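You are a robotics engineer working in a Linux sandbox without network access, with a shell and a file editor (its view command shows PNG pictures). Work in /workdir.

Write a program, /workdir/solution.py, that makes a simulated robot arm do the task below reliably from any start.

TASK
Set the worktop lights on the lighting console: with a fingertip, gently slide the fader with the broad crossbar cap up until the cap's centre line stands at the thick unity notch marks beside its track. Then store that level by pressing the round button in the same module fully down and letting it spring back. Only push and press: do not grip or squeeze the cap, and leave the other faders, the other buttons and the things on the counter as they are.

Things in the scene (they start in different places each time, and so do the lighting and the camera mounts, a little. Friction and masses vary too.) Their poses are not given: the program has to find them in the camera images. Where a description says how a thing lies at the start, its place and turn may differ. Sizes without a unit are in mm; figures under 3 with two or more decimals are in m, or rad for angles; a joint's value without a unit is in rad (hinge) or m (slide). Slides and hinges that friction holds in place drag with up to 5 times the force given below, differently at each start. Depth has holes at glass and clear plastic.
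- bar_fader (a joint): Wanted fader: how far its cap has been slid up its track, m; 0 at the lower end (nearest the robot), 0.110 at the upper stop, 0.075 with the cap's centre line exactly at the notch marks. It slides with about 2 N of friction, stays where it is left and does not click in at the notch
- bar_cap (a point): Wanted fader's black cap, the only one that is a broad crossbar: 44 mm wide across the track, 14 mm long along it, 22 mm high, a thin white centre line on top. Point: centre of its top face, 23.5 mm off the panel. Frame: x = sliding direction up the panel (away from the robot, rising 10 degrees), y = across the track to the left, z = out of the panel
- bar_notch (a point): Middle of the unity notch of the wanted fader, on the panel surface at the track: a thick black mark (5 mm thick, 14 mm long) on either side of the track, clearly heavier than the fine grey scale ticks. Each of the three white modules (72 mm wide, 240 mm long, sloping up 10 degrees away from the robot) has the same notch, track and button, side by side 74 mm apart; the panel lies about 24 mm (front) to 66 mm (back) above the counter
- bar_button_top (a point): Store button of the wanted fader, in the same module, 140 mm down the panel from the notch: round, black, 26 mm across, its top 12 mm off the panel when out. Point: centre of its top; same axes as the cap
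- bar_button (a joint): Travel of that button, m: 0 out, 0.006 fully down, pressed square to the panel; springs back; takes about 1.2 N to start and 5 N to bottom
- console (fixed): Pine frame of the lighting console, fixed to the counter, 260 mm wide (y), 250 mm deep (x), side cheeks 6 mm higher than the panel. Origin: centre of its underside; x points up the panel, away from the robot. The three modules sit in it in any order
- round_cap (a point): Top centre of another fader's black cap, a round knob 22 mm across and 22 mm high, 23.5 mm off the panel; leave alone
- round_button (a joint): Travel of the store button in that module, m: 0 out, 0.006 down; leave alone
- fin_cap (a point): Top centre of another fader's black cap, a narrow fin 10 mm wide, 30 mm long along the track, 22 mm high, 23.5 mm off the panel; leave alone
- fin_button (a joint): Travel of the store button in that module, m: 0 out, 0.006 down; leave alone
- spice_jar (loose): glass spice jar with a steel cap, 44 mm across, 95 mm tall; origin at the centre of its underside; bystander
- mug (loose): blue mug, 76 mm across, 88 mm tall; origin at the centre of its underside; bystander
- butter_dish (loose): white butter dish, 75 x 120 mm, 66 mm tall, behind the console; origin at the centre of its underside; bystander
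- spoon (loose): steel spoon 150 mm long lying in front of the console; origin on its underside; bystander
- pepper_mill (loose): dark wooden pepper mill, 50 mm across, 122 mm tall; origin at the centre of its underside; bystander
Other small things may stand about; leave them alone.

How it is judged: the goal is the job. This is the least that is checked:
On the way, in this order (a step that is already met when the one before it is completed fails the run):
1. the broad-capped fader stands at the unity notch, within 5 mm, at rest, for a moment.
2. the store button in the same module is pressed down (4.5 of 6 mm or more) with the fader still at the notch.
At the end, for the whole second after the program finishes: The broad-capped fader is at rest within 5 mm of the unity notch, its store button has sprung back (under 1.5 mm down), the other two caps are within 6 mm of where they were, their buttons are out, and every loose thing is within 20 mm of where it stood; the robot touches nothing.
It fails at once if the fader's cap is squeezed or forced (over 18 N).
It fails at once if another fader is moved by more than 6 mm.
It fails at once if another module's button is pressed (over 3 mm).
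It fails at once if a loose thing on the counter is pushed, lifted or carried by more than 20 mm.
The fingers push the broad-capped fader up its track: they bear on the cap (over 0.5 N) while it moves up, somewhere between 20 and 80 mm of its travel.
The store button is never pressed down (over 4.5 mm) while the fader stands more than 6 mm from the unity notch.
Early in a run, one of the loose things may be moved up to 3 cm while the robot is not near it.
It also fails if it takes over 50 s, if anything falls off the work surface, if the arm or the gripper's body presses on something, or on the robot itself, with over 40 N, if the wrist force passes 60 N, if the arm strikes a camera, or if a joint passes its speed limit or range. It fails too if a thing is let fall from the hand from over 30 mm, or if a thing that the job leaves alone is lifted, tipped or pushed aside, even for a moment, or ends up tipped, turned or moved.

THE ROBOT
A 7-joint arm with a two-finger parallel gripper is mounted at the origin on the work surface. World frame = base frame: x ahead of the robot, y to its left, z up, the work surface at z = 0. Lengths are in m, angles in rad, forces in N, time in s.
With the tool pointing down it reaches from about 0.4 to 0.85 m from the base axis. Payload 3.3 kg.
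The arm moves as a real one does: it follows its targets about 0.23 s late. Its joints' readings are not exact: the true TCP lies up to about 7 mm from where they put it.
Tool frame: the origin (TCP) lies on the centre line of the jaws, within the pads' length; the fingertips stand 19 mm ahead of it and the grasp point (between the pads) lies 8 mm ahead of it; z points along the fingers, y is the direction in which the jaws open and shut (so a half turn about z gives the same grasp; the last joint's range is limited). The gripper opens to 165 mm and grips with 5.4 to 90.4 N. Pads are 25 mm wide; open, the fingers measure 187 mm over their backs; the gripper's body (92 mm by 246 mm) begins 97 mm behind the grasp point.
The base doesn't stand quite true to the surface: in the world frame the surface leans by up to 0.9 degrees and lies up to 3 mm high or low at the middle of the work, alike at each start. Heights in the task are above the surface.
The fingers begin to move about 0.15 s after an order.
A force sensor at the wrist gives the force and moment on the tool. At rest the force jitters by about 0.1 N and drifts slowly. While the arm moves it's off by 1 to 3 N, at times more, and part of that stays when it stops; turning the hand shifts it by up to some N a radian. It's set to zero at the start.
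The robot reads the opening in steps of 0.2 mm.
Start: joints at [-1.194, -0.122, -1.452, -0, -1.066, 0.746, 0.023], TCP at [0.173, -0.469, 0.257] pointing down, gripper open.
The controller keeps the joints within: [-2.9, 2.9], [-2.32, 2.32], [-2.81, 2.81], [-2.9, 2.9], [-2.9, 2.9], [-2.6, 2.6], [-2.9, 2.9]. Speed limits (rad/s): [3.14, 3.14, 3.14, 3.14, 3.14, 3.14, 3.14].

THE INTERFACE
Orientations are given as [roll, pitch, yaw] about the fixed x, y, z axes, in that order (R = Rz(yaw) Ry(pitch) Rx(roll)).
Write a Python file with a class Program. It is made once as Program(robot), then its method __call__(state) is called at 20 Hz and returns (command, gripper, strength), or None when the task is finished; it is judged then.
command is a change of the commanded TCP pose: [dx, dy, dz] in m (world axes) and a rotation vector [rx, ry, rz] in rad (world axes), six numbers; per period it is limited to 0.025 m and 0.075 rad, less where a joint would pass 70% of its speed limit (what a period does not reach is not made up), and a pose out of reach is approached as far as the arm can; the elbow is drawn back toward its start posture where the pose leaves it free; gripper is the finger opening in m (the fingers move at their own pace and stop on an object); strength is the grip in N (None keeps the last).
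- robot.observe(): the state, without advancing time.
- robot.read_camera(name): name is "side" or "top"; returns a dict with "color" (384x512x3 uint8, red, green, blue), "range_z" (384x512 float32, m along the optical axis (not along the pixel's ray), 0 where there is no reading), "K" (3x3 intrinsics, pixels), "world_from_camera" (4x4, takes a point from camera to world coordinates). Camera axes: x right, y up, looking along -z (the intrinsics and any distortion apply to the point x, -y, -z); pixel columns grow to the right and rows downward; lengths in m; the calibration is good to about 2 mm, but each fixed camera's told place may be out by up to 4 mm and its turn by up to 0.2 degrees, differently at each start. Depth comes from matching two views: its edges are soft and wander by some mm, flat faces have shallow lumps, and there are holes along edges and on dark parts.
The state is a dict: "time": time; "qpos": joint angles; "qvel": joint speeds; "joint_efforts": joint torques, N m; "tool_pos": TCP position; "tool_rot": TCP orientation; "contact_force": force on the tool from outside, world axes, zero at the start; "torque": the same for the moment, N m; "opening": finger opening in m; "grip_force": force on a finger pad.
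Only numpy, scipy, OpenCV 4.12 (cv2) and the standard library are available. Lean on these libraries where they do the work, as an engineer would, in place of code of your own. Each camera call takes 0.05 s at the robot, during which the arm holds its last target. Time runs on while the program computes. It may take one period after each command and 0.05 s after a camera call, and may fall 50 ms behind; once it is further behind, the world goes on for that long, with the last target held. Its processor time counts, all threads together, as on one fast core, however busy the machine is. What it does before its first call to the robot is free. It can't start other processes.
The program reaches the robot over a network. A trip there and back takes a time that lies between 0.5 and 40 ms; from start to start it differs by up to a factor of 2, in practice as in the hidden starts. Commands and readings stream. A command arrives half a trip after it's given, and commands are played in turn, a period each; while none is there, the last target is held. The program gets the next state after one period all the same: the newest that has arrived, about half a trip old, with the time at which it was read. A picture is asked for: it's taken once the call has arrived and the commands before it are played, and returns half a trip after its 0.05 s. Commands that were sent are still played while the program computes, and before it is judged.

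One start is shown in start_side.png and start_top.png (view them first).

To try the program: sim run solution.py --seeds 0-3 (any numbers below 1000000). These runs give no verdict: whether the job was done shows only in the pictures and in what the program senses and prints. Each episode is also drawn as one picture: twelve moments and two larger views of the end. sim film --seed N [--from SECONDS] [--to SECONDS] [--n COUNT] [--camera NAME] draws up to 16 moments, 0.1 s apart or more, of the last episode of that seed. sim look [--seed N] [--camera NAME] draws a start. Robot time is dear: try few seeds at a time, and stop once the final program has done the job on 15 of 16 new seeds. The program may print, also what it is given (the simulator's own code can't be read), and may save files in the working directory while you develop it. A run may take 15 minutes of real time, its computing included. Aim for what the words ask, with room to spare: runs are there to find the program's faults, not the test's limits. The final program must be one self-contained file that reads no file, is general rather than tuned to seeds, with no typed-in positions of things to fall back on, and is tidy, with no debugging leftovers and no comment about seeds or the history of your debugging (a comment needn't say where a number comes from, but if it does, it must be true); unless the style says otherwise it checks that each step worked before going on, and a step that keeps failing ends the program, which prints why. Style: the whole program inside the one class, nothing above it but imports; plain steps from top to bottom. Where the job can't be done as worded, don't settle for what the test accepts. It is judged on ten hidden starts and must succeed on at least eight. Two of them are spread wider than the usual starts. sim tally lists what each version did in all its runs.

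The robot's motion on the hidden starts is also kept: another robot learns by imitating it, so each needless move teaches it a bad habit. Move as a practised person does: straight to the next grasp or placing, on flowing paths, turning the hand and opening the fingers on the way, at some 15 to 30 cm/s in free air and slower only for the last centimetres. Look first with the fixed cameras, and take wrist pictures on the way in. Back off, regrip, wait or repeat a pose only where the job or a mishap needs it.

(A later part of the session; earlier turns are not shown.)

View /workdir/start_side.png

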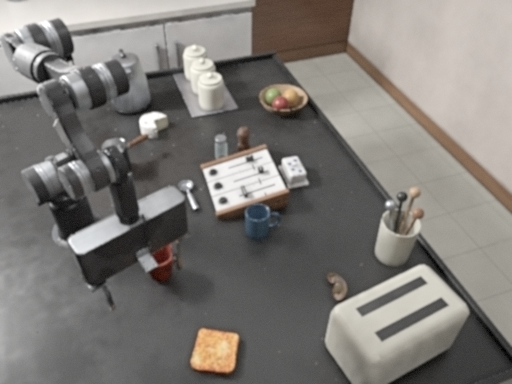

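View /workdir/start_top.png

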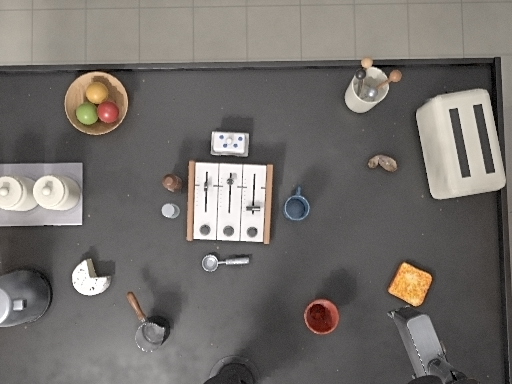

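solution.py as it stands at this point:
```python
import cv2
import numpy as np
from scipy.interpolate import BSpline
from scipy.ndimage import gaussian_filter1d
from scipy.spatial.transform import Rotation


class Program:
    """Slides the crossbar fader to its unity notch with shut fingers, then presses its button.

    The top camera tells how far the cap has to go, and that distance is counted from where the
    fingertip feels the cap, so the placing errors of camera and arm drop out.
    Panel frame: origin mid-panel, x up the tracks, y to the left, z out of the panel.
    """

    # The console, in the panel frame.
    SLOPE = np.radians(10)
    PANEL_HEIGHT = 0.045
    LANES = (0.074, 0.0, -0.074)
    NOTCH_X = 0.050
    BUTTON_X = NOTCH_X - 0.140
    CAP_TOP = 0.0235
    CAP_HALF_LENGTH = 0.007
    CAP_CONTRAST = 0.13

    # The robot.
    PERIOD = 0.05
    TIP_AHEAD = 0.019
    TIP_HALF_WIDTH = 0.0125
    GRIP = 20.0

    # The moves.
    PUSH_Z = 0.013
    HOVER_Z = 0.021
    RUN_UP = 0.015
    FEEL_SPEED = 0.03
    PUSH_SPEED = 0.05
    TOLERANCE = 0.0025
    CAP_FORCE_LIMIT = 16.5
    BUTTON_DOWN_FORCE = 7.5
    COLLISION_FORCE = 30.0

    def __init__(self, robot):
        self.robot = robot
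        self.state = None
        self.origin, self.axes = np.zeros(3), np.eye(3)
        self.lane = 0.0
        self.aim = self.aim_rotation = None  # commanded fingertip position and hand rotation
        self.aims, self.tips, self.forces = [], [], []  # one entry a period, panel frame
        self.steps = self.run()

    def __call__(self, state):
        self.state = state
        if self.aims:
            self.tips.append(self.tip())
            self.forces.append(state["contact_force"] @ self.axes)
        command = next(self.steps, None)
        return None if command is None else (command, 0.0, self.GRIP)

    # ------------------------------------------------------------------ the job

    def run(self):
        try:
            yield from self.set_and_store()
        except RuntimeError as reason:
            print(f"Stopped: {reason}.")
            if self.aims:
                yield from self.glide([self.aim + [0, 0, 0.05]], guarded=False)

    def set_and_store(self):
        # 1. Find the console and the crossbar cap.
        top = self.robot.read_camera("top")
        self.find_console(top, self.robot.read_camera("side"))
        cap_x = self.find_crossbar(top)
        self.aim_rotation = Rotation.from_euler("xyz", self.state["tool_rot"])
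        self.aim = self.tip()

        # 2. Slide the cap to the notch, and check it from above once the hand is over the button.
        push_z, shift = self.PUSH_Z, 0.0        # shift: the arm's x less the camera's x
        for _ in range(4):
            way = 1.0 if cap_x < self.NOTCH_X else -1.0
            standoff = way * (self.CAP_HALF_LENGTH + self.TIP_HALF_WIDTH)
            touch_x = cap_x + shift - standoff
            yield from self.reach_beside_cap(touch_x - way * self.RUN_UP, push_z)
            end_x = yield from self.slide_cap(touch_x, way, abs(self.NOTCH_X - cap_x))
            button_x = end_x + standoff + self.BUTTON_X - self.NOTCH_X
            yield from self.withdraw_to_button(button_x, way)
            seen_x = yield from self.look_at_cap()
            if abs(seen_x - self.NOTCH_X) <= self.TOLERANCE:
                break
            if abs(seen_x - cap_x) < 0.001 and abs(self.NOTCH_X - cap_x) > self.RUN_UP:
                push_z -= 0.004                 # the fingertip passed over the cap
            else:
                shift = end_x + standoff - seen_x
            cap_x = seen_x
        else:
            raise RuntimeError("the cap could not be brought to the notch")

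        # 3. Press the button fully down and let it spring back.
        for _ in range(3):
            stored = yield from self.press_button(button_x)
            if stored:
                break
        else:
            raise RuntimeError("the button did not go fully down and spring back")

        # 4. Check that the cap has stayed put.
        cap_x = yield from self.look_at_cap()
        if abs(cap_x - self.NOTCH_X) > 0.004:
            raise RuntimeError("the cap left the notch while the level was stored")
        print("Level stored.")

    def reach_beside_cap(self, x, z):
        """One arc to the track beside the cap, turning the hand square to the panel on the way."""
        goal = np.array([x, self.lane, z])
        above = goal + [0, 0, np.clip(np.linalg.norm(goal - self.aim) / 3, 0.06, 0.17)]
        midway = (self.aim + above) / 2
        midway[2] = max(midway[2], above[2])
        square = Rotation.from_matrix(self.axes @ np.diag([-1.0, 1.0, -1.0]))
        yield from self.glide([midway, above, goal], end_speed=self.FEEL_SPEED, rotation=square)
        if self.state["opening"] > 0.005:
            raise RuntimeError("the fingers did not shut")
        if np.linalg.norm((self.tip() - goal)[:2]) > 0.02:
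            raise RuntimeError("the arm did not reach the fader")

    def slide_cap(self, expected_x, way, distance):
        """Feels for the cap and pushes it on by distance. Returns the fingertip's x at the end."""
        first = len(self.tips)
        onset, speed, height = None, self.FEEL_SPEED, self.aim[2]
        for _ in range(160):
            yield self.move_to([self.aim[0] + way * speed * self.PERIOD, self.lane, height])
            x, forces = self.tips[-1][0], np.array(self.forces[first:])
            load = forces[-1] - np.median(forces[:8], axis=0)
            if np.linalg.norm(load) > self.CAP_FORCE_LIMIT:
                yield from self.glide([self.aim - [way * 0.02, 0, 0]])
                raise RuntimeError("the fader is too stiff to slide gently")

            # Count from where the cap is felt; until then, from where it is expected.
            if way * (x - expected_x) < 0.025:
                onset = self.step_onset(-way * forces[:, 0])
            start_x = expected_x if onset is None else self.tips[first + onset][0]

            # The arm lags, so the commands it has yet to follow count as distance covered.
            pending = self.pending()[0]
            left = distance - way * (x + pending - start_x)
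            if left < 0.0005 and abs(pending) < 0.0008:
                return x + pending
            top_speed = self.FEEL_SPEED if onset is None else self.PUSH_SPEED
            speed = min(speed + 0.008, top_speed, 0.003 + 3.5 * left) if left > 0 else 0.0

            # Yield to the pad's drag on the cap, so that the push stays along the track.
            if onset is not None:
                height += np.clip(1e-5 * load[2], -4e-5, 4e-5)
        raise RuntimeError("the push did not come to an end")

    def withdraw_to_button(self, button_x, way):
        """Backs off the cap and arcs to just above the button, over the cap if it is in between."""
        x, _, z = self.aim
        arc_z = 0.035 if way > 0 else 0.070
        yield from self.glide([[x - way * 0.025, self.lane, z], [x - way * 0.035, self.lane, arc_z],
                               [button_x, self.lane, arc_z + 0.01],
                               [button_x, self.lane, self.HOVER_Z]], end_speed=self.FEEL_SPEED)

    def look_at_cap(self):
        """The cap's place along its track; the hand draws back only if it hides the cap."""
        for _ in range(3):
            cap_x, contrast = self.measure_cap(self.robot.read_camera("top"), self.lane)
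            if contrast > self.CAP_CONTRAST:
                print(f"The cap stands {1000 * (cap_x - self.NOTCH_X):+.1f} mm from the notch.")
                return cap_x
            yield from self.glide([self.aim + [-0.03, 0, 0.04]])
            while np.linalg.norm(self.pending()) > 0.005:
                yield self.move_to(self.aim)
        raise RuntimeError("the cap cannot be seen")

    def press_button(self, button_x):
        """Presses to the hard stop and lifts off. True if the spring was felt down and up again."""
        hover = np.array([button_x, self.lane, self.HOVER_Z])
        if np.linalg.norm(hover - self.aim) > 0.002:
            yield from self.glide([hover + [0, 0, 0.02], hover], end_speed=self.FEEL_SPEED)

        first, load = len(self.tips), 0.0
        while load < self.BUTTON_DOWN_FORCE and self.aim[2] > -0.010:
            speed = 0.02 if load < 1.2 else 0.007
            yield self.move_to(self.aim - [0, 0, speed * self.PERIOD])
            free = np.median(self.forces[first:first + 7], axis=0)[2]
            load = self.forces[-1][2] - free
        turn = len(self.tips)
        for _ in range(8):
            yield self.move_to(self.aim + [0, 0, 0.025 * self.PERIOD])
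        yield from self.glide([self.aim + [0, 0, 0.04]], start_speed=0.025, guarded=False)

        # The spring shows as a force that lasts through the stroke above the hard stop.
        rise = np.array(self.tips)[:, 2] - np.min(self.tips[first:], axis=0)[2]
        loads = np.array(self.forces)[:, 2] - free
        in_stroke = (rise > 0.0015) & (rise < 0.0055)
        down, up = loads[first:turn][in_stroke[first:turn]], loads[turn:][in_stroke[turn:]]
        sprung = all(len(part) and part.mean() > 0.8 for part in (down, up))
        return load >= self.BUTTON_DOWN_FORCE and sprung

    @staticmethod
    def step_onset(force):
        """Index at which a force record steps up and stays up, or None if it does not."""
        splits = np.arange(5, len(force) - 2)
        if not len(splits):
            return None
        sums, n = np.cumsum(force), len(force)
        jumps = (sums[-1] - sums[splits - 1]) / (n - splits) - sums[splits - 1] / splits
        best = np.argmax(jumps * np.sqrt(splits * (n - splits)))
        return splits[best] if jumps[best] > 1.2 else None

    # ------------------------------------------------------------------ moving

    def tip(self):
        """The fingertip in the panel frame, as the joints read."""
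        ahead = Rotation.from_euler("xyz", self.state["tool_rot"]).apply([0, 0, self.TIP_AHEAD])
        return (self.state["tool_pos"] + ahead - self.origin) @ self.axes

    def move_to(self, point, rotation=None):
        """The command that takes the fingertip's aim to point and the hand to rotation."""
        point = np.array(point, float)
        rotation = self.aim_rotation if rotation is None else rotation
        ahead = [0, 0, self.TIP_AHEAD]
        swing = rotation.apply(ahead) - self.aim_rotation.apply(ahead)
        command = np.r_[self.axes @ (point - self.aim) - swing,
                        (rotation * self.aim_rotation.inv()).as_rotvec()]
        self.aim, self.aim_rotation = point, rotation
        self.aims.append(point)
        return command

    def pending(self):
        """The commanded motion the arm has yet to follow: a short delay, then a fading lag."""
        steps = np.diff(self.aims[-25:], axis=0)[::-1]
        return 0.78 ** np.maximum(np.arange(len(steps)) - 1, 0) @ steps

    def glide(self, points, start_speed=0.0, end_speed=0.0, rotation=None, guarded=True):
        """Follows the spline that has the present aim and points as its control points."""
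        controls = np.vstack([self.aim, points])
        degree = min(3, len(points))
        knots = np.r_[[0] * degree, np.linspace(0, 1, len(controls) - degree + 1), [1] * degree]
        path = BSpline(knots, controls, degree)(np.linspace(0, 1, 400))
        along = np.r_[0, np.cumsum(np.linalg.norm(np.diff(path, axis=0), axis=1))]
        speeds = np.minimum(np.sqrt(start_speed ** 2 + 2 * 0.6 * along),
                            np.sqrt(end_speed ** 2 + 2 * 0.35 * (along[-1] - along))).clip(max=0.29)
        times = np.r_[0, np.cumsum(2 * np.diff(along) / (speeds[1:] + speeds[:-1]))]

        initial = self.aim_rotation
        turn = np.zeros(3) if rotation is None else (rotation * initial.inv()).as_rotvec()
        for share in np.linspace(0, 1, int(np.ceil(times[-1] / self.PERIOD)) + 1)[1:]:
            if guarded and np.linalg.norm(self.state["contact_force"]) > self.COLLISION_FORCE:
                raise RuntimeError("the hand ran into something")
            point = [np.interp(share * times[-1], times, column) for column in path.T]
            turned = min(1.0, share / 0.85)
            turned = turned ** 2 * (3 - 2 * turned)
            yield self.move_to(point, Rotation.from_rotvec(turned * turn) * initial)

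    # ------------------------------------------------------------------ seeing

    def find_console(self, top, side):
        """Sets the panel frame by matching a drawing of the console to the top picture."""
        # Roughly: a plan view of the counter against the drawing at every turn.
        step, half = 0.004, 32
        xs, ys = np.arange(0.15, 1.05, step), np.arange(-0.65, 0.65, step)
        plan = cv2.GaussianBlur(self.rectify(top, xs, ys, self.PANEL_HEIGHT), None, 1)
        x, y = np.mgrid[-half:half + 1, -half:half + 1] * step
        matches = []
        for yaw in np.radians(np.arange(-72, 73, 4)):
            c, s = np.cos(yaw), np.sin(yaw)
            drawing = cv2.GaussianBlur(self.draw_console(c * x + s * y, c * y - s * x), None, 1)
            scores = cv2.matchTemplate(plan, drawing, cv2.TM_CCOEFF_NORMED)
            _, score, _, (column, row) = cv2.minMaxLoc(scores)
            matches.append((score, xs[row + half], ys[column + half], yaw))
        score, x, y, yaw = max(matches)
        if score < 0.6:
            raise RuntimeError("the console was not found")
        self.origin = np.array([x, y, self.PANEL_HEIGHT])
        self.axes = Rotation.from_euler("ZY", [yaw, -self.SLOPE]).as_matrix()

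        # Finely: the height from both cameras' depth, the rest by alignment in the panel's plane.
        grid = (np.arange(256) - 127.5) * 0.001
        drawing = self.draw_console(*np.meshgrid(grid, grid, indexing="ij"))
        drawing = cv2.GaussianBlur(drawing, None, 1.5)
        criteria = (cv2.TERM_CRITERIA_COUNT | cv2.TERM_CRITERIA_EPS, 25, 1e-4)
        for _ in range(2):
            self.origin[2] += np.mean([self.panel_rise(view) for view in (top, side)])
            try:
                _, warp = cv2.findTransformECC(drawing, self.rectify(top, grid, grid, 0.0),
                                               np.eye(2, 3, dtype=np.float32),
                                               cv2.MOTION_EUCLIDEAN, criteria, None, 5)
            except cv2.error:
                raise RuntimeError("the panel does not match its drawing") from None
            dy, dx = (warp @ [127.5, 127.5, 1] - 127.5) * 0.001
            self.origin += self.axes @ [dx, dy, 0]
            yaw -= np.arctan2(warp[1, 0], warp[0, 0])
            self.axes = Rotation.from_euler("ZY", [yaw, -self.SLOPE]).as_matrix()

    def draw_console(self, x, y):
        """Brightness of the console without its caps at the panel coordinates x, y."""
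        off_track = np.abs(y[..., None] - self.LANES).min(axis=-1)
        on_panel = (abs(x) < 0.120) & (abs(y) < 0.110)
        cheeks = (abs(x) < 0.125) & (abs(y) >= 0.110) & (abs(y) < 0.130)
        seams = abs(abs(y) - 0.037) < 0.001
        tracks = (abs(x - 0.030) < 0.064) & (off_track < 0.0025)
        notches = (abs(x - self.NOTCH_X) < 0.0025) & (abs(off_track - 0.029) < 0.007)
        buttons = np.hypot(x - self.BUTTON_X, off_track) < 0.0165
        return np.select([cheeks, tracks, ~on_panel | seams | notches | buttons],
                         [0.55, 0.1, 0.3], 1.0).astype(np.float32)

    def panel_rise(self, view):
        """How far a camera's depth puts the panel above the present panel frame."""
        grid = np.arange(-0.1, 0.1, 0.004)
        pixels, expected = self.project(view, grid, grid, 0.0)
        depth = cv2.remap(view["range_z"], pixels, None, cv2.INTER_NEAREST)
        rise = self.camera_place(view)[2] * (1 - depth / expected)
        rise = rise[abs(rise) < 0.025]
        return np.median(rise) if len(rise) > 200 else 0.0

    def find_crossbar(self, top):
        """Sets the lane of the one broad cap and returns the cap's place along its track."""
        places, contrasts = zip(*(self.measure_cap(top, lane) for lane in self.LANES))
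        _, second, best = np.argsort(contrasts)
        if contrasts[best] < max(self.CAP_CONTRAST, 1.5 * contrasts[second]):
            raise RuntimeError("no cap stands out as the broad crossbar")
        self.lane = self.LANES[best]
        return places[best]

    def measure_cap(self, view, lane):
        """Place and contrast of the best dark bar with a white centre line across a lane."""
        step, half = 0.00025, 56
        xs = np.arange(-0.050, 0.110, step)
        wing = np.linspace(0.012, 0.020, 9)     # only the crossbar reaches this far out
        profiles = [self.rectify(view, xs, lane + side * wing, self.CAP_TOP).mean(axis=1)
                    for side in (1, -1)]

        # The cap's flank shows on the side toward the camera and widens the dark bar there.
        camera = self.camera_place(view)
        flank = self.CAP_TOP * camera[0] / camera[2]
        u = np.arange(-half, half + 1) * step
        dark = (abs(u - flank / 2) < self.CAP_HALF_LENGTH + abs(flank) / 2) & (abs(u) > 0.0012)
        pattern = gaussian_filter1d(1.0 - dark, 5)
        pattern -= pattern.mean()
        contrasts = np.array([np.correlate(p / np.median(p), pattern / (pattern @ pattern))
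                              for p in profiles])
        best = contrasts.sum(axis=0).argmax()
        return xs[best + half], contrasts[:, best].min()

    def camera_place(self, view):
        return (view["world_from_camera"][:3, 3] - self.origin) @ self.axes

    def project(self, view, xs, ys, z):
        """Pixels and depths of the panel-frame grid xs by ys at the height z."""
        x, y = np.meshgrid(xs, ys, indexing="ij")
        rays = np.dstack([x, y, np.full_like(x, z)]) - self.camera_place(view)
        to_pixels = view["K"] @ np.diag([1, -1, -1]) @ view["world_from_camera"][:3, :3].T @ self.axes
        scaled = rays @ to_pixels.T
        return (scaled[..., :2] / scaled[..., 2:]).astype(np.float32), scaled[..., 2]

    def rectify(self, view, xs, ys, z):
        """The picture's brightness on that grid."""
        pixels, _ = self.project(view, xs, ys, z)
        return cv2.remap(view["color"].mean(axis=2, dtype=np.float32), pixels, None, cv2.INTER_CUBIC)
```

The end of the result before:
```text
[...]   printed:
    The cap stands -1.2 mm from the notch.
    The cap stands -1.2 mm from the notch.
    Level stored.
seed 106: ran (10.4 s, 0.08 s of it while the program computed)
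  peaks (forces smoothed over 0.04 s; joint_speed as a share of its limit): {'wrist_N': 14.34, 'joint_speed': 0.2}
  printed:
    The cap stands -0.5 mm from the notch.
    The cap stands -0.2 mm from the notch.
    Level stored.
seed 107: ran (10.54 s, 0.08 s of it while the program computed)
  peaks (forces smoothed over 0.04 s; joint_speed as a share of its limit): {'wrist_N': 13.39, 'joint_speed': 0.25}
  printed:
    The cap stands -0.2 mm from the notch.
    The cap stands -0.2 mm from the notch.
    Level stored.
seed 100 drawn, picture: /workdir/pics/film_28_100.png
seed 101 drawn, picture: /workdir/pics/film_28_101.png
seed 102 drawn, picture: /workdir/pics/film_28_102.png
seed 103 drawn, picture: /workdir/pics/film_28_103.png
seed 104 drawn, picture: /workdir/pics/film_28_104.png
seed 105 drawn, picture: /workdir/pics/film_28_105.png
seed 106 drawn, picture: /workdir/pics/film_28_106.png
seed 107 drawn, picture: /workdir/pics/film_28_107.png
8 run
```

```bash
cd /workdir; cat > v11.py <<'E'
import pickle,glob,numpy as np,cv2
import solution
from solution import Program
real=np.correlate
for f in sorted(glob.glob('data/r_*.pkl')):
    d=pickle.load(open(f,'rb')); p=Program(None); p.origin,p.axes=d['origin'],d['axes']
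    out=[]
    for n,v in d['pics'][2:]:
        got=[]
        np.correlate=lambda a,b:(got.append(real(a,b)),got[-1])[1]
        x,c=p.measure_cap(v,d['lane']); xs=np.arange(-.05,.11,.00025)[56:56+len(got[0])]
        out.append((round(float(c),2),round(float(np.mean(got,0)[abs(xs-x)>.016].max()),2)))
    T=np.array(d['tips']); m=d['marks'][0]
    print(f,out,'returned end',round(m[4]*1e3,2),'furthest',round(T[m[1]:m[2]+12,0].max()*1e3,2))
im=cv2.imread('pics/film_28_100.png'); cv2.imwrite('a.png',cv2.resize(im[675:,:600],None,fx=3,fy=3,interpolation=cv2.INTER_CUBIC))
E
python3 v11.py
```

View /workdir/a.png

```text
data/r_491389.pkl [(0.41, 0.03), (0.37, 0.04)] returned end 39.28 furthest 39.78
data/r_502693.pkl [(0.42, 0.01), (0.41, 0.01)] returned end 31.86 furthest 32.54
data/r_514650.pkl [(0.49, 0.02), (0.49, 0.01)] returned end 36.22 furthest 35.91
data/r_518370.pkl [(0.35, 0.09), (0.34, 0.09)] returned end 24.42 furthest 24.03
data/r_520052.pkl [(0.37, 0.06), (0.34, 0.07)] returned end 33.68 furthest 34.34
```

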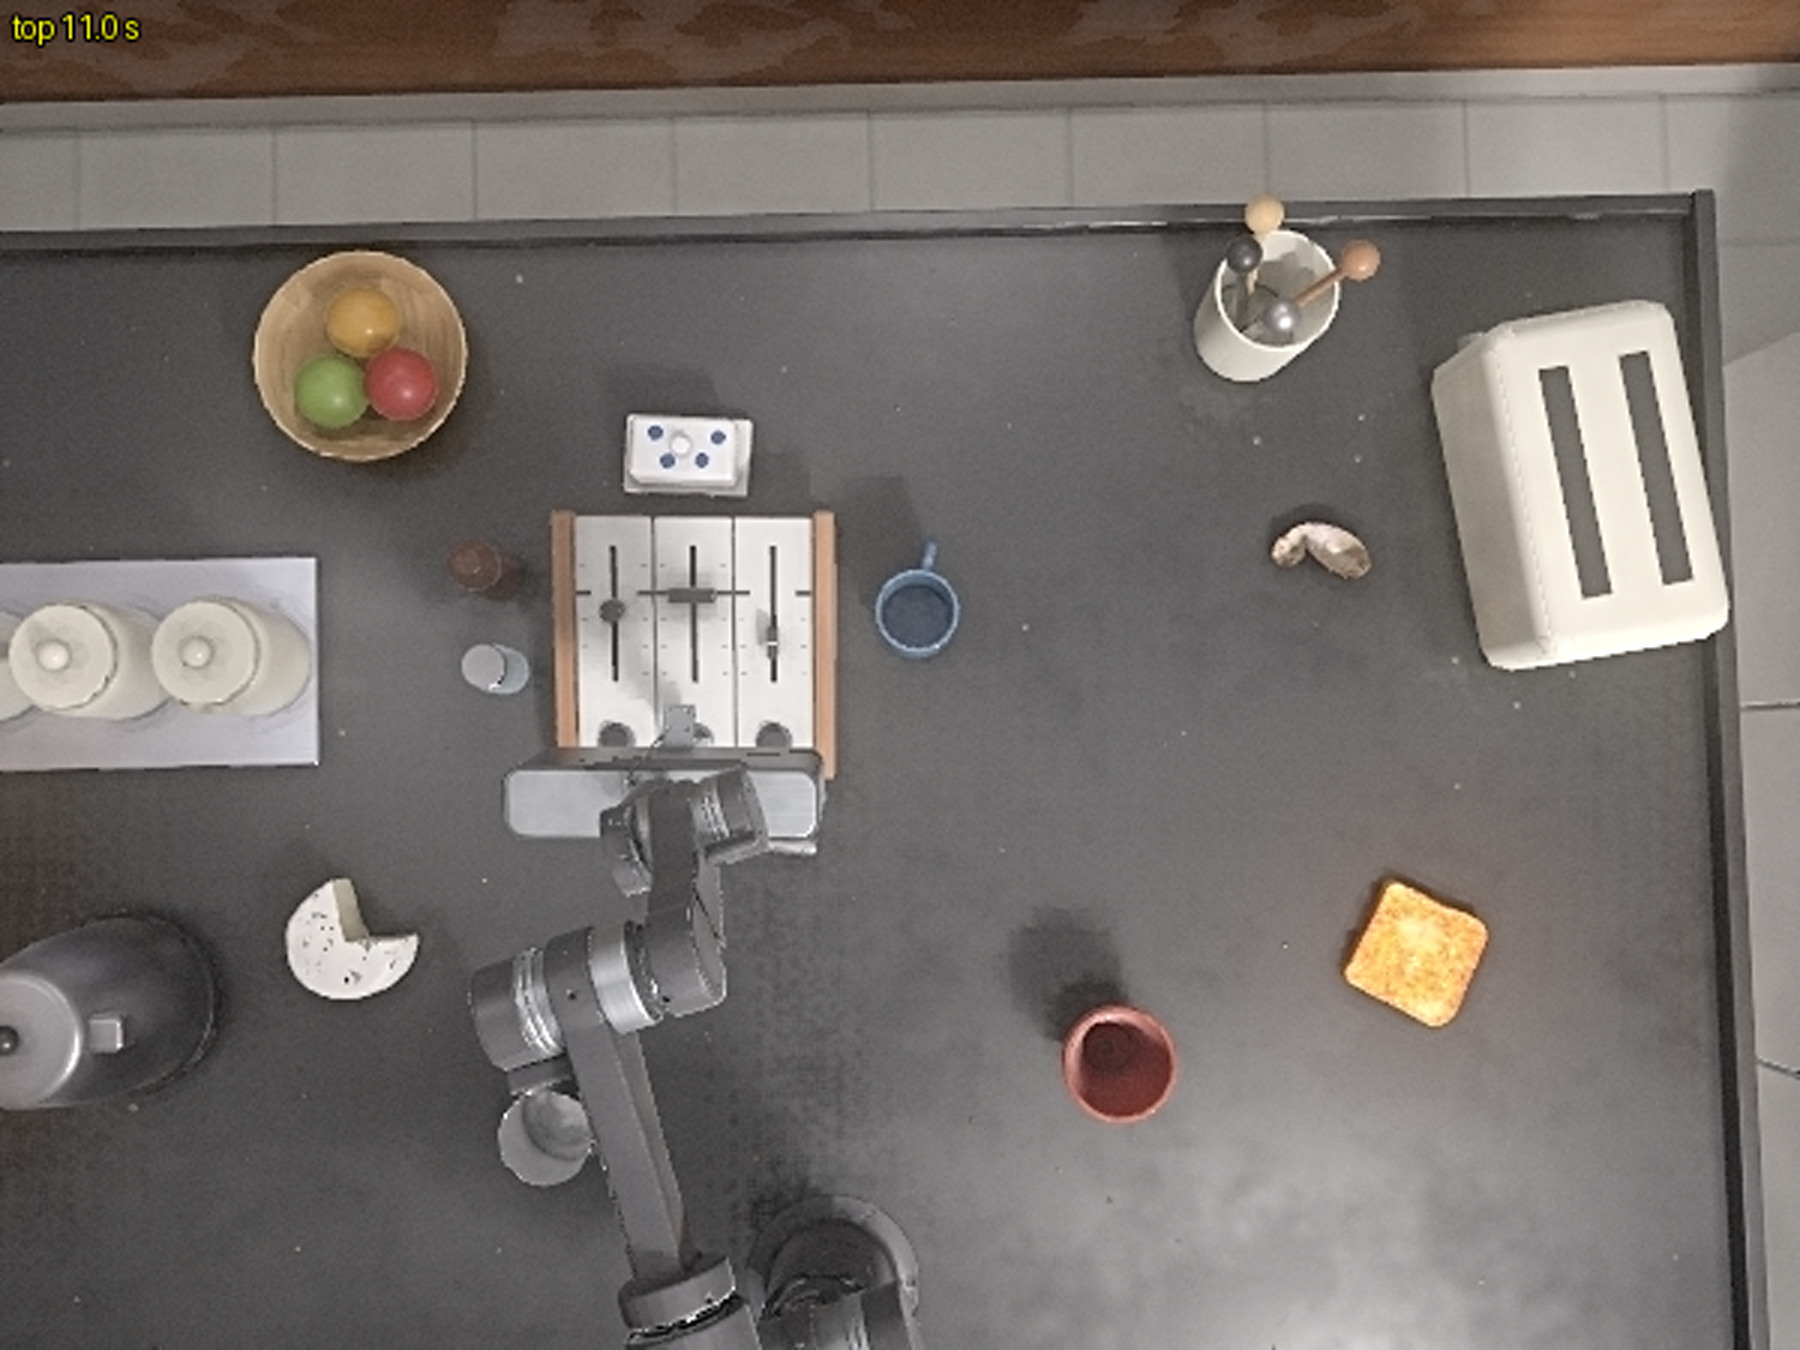

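```bash
cd /workdir; python3 - <<'E'
s=open('solution.py').read()
def rep(a,b):
    global s
    assert s.count(a)==1,a
    s=s.replace(a,b)
rep("    RUN_UP = 0.015\n","    RUN_UP = 0.015\n    LOST_MOTION = 0.001     # how much less the cap travels than the push that is reckoned\n")
rep("left = distance - way","left = distance + self.LOST_MOTION - way")
rep("return x + pending\n","return x + pending - way * self.LOST_MOTION\n")
open('solution.py','w').write(s)
E
sim run solution.py --seeds 200-207 | grep -v drawn
```

```text
seed 200: ran (11.03 s, 0.08 s of it while the program computed)
  peaks (forces smoothed over 0.04 s; joint_speed as a share of its limit): {'wrist_N': 12.46, 'joint_speed': 0.27}
  printed:
    The cap stands -0.2 mm from the notch.
    The cap stands -0.2 mm from the notch.
    Level stored.
seed 201: ran (10.98 s, 0.08 s of it while the program computed)
  peaks (forces smoothed over 0.04 s; joint_speed as a share of its limit): {'wrist_N': 13.37, 'joint_speed': 0.23}
  printed:
    The cap stands +0.3 mm from the notch.
    The cap stands +0.3 mm from the notch.
    Level stored.
seed 202: ran (10.5 s, 0.08 s of it while the program computed)
  peaks (forces smoothed over 0.04 s; joint_speed as a share of its limit): {'wrist_N': 13.59, 'joint_speed': 0.17}
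  printed:
    The cap stands +0.8 mm from the notch.
    The cap stands +0.8 mm from the notch.
    Level stored.
seed 203: ran (11.01 s, 0.09 s of it while the program computed)
  peaks (forces smoothed over 0.04 s; joint_speed as a share of its limit): {'wrist_N': 11.54, 'joint_speed': 0.18}
  printed:
    The cap stands -0.5 mm from the notch.
    The cap stands -0.2 mm from the notch.
    Level stored.
seed 204: ran (10.66 s, 0.09 s of it while the program computed)
  peaks (forces smoothed over 0.04 s; joint_speed as a share of its limit): {'wrist_N': 12.1, 'joint_speed': 0.27}
  printed:
    The cap stands +1.0 mm from the notch.
    The cap stands +1.0 mm from the notch.
    Level stored.
seed 205: ran (10.47 s, 0.08 s of it while the program computed)
  peaks (forces smoothed over 0.04 s; joint_speed as a share of its limit): {'wrist_N': 13.12, 'joint_speed': 0.22}
  printed:
    The cap stands +0.0 mm from the notch.
    The cap stands +0.3 mm from the notch.
    Level stored.
seed 206: ran (10.44 s, 0.07 s of it while the program computed)
  peaks (forces smoothed over 0.04 s; joint_speed as a share of its limit): {'wrist_N': 14.54, 'joint_speed': 0.26}
  printed:
    The cap stands -0.5 mm from the notch.
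    The cap stands -0.5 mm from the notch.
    Level stored.
seed 207: ran (10.47 s, 0.07 s of it while the program computed)
  peaks (forces smoothed over 0.04 s; joint_speed as a share of its limit): {'wrist_N': 14.23, 'joint_speed': 0.25}
  printed:
    The cap stands +0.5 mm from the notch.
    The cap stands +0.5 mm from the notch.
    Level stored.
8 run
```

```bash
cd /workdir; sim run solution.py --seeds 208-215 | grep -v drawn; python3 - <<'E'
import cv2,glob,numpy as np
from solution import Program
tiles=[];sides=[]
for s in range(200,216):
    im=cv2.imread(glob.glob('pics/film_*_%d.png'%s)[0]); top=im[675:,:600]
    g=cv2.blur((top.min(2)>170).astype(np.float32),(80,80)); g[:, :130]=0; g[:,450:]=0; g[:100]=0;g[330:]=0
    y,x=np.unravel_index(g.argmax(),g.shape)
    t=cv2.resize(top[y-80:y+80,x-95:x+95],(494,416),interpolation=cv2.INTER_CUBIC); cv2.putText(t,str(s),(5,20),0,.7,(0,255,255),2); tiles.append(t)
    sides.append(np.hstack([im[:225,:300][40:200,60:260],im[450:675,900:][40:200,60:260]]))
cv2.imwrite('a.png',np.vstack([np.hstack(tiles[i:i+4]) for i in range(0,16,4)]))
cv2.imwrite('b.png',cv2.resize(np.vstack([np.hstack(sides[i:i+2]) for i in range(0,16,2)]),None,fx=1.55,fy=1.55,interpolation=cv2.INTER_CUBIC))
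E
sim tally solution.py
```

View /workdir/a.png

View /workdir/b.png

```text
seed 208: ran (10.61 s, 0.08 s of it while the program computed)
  peaks (forces smoothed over 0.04 s; joint_speed as a share of its limit): {'wrist_N': 13.63, 'joint_speed': 0.26}
  printed:
    The cap stands -0.2 mm from the notch.
    The cap stands +0.0 mm from the notch.
    Level stored.
seed 209: ran (11.15 s, 0.08 s of it while the program computed)
  peaks (forces smoothed over 0.04 s; joint_speed as a share of its limit): {'wrist_N': 13.39, 'joint_speed': 0.21}
  printed:
    The cap stands +0.3 mm from the notch.
    The cap stands +0.3 mm from the notch.
    Level stored.
seed 210: ran (10.99 s, 0.09 s of it while the program computed)
  peaks (forces smoothed over 0.04 s; joint_speed as a share of its limit): {'wrist_N': 13.02, 'joint_speed': 0.18}
  printed:
    The cap stands -0.2 mm from the notch.
    The cap stands -0.2 mm from the notch.
    Level stored.
seed 211: ran (10.61 s, 0.09 s of it while the program computed)
  peaks (forces smoothed over 0.04 s; joint_speed as a share of its limit): {'wrist_N': 13.52, 'joint_speed': 0.19}
  printed:
    The cap stands +0.5 mm from the notch.
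    The cap stands +0.8 mm from the notch.
    Level stored.
seed 212: ran (11.07 s, 0.07 s of it while the program computed)
  peaks (forces smoothed over 0.04 s; joint_speed as a share of its limit): {'wrist_N': 12.56, 'joint_speed': 0.18}
  printed:
    The cap stands +0.3 mm from the notch.
    The cap stands +0.3 mm from the notch.
    Level stored.
seed 213: ran (10.39 s, 0.08 s of it while the program computed)
  peaks (forces smoothed over 0.04 s; joint_speed as a share of its limit): {'wrist_N': 13.25, 'joint_speed': 0.2}
  printed:
    The cap stands +0.0 mm from the notch.
    The cap stands +0.0 mm from the notch.
    Level stored.
seed 214: ran (10.91 s, 0.07 s of it while the program computed)
  peaks (forces smoothed over 0.04 s; joint_speed as a share of its limit): {'wrist_N': 14.94, 'joint_speed': 0.24}
  printed:
    The cap stands -0.2 mm from the notch.
    The cap stands -0.2 mm from the notch.
    Level stored.
seed 215: ran (10.35 s, 0.08 s of it while the program computed)
  peaks (forces smoothed over 0.04 s; joint_speed as a share of its limit): {'wrist_N': 13.66, 'joint_speed': 0.17}
  printed:
    The cap stands +0.3 mm from the notch.
    The cap stands +0.3 mm from the notch.
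    Level stored.
8 run
version 1, grab.py: 4 runs, on seeds 0-3; peak wrist force 0 N, highest fall 0 mm, largest shift of a thing to be left alone 0 mm
version 2, exp1.py: 2 runs, on seeds 0-1; peak wrist force 23 N, highest fall 0 mm, largest shift of a thing to be left alone 0 mm
version 3, dev.py: 4 runs, on seeds 0-3; peak wrist force 17 N, highest fall 0 mm, largest shift of a thing to be left alone 0 mm
version 4, dev_over.py: 1 runs, on seeds 2; peak wrist force 17 N, highest fall 0 mm, largest shift of a thing to be left alone 0 mm
version 5, dev_under.py: 1 runs, on seeds 3; peak wrist force 15 N, highest fall 0 mm, largest shift of a thing to be left alone 0 mm
version 6, dev_numb.py: 1 runs, on seeds 1; peak wrist force 17 N, highest fall 0 mm, largest shift of a thing to be left alone 0 mm
version 7, dev.py: 5 runs, on seeds 10-14; peak wrist force 19 N, highest fall 0 mm, largest shift of a thing to be left alone 0 mm
version 8, dev.py: 2 runs, on seeds 13-14; peak wrist force 14 N, highest fall 0 mm, largest shift of a thing to be left alone 0 mm
version 9, solution.py: 8 runs, on seeds 100-107; peak wrist force 14 N, highest fall 0 mm, largest shift of a thing to be left alone 0 mm
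version 10, solution.py as it stands: 16 runs, on seeds 200-215; peak wrist force 15 N, highest fall 0 mm, largest shift of a thing to be left alone 0 mm
```

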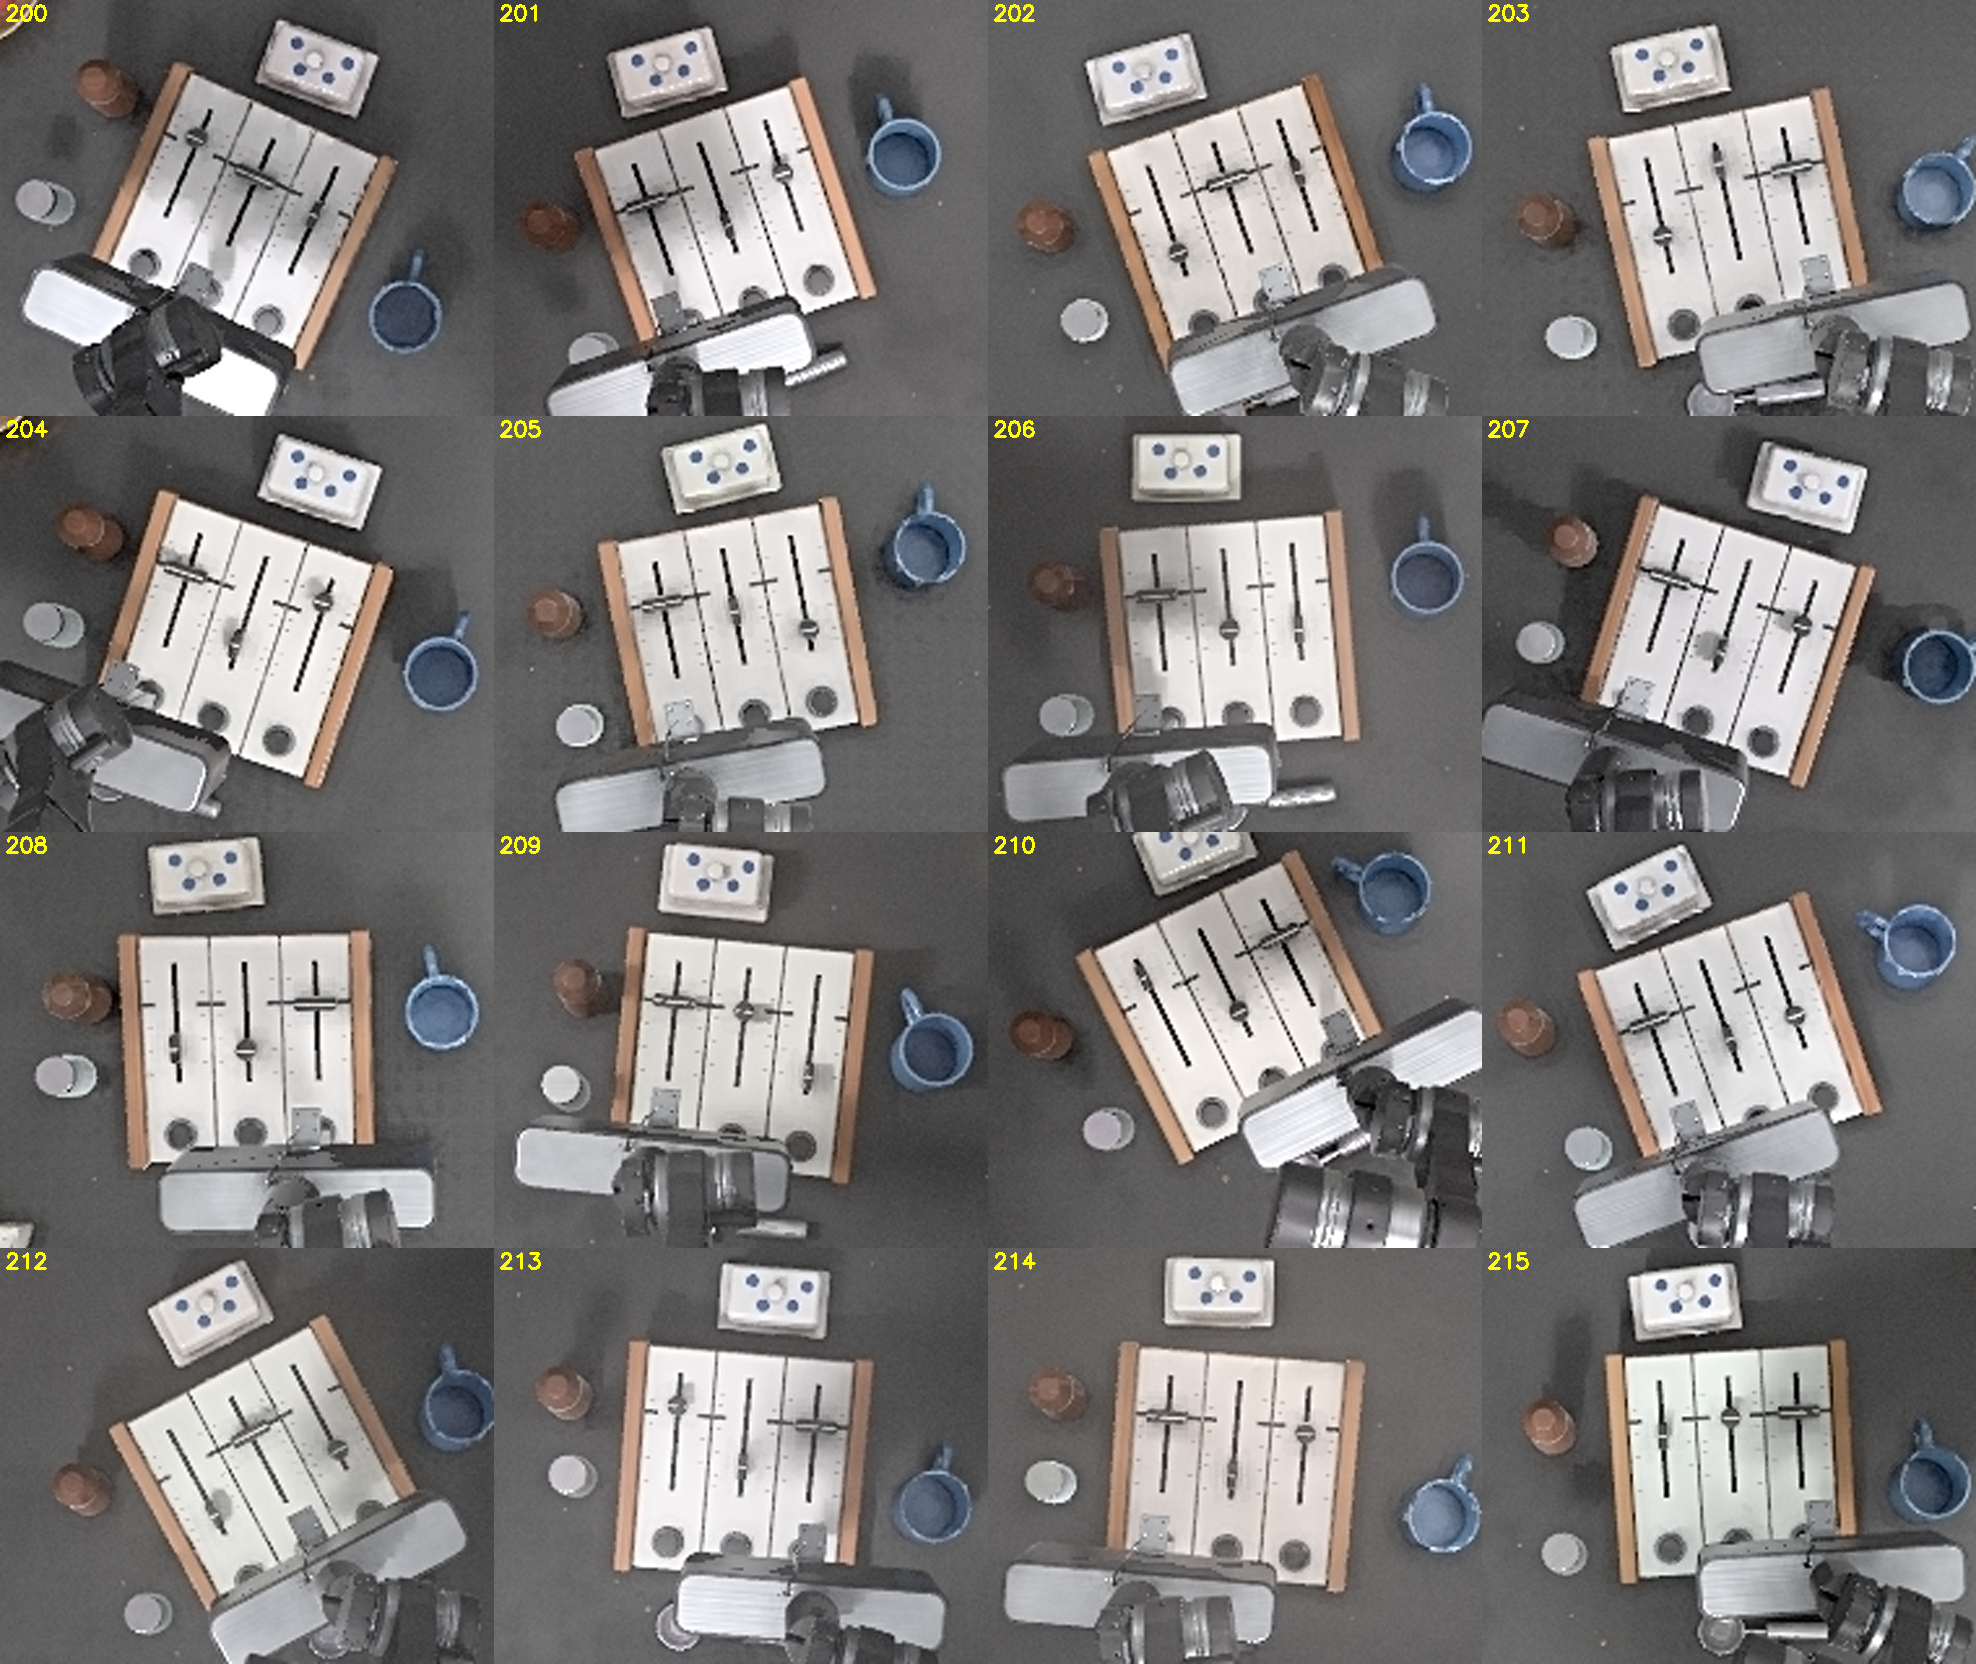

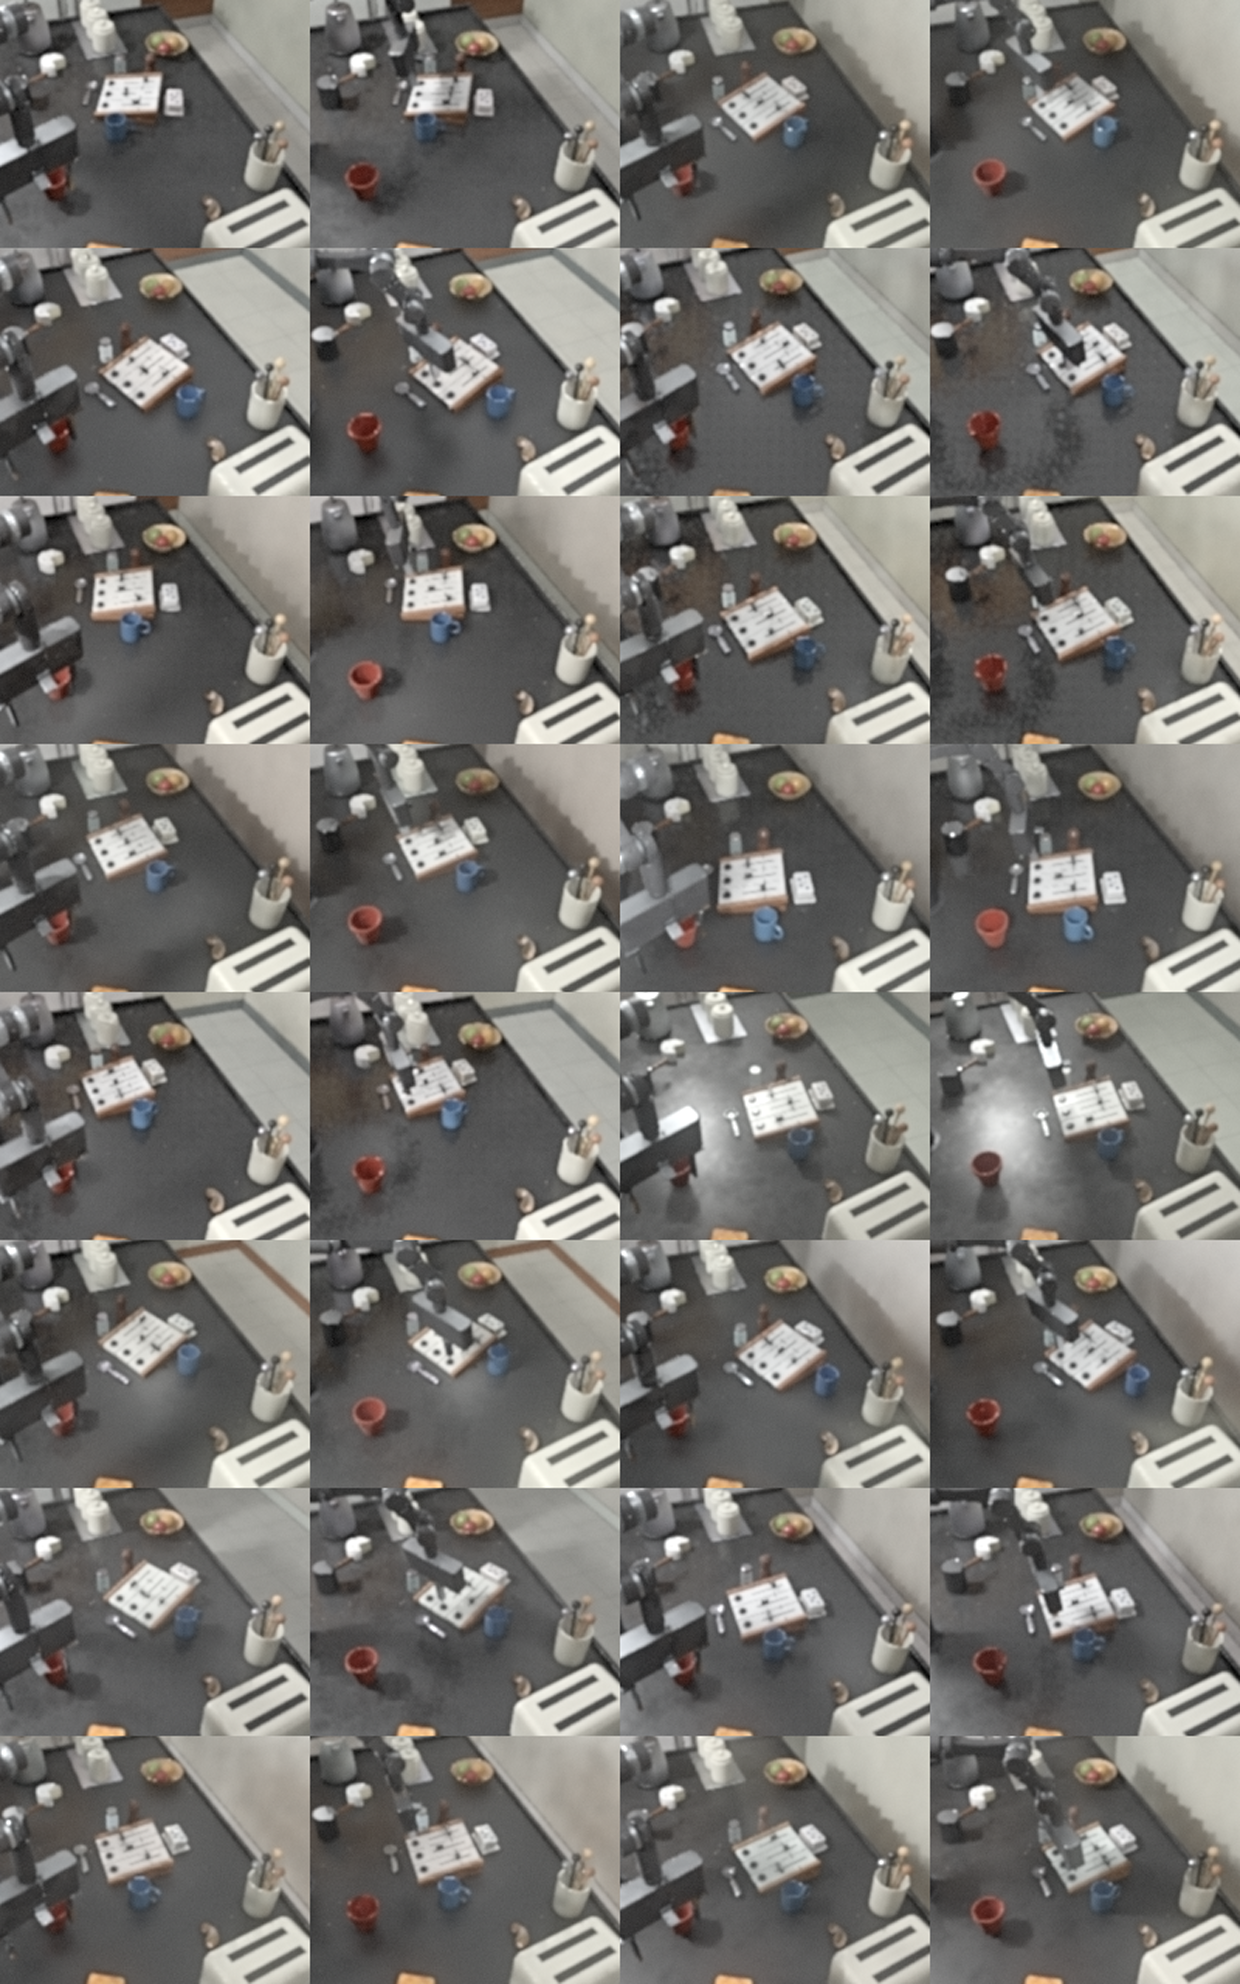

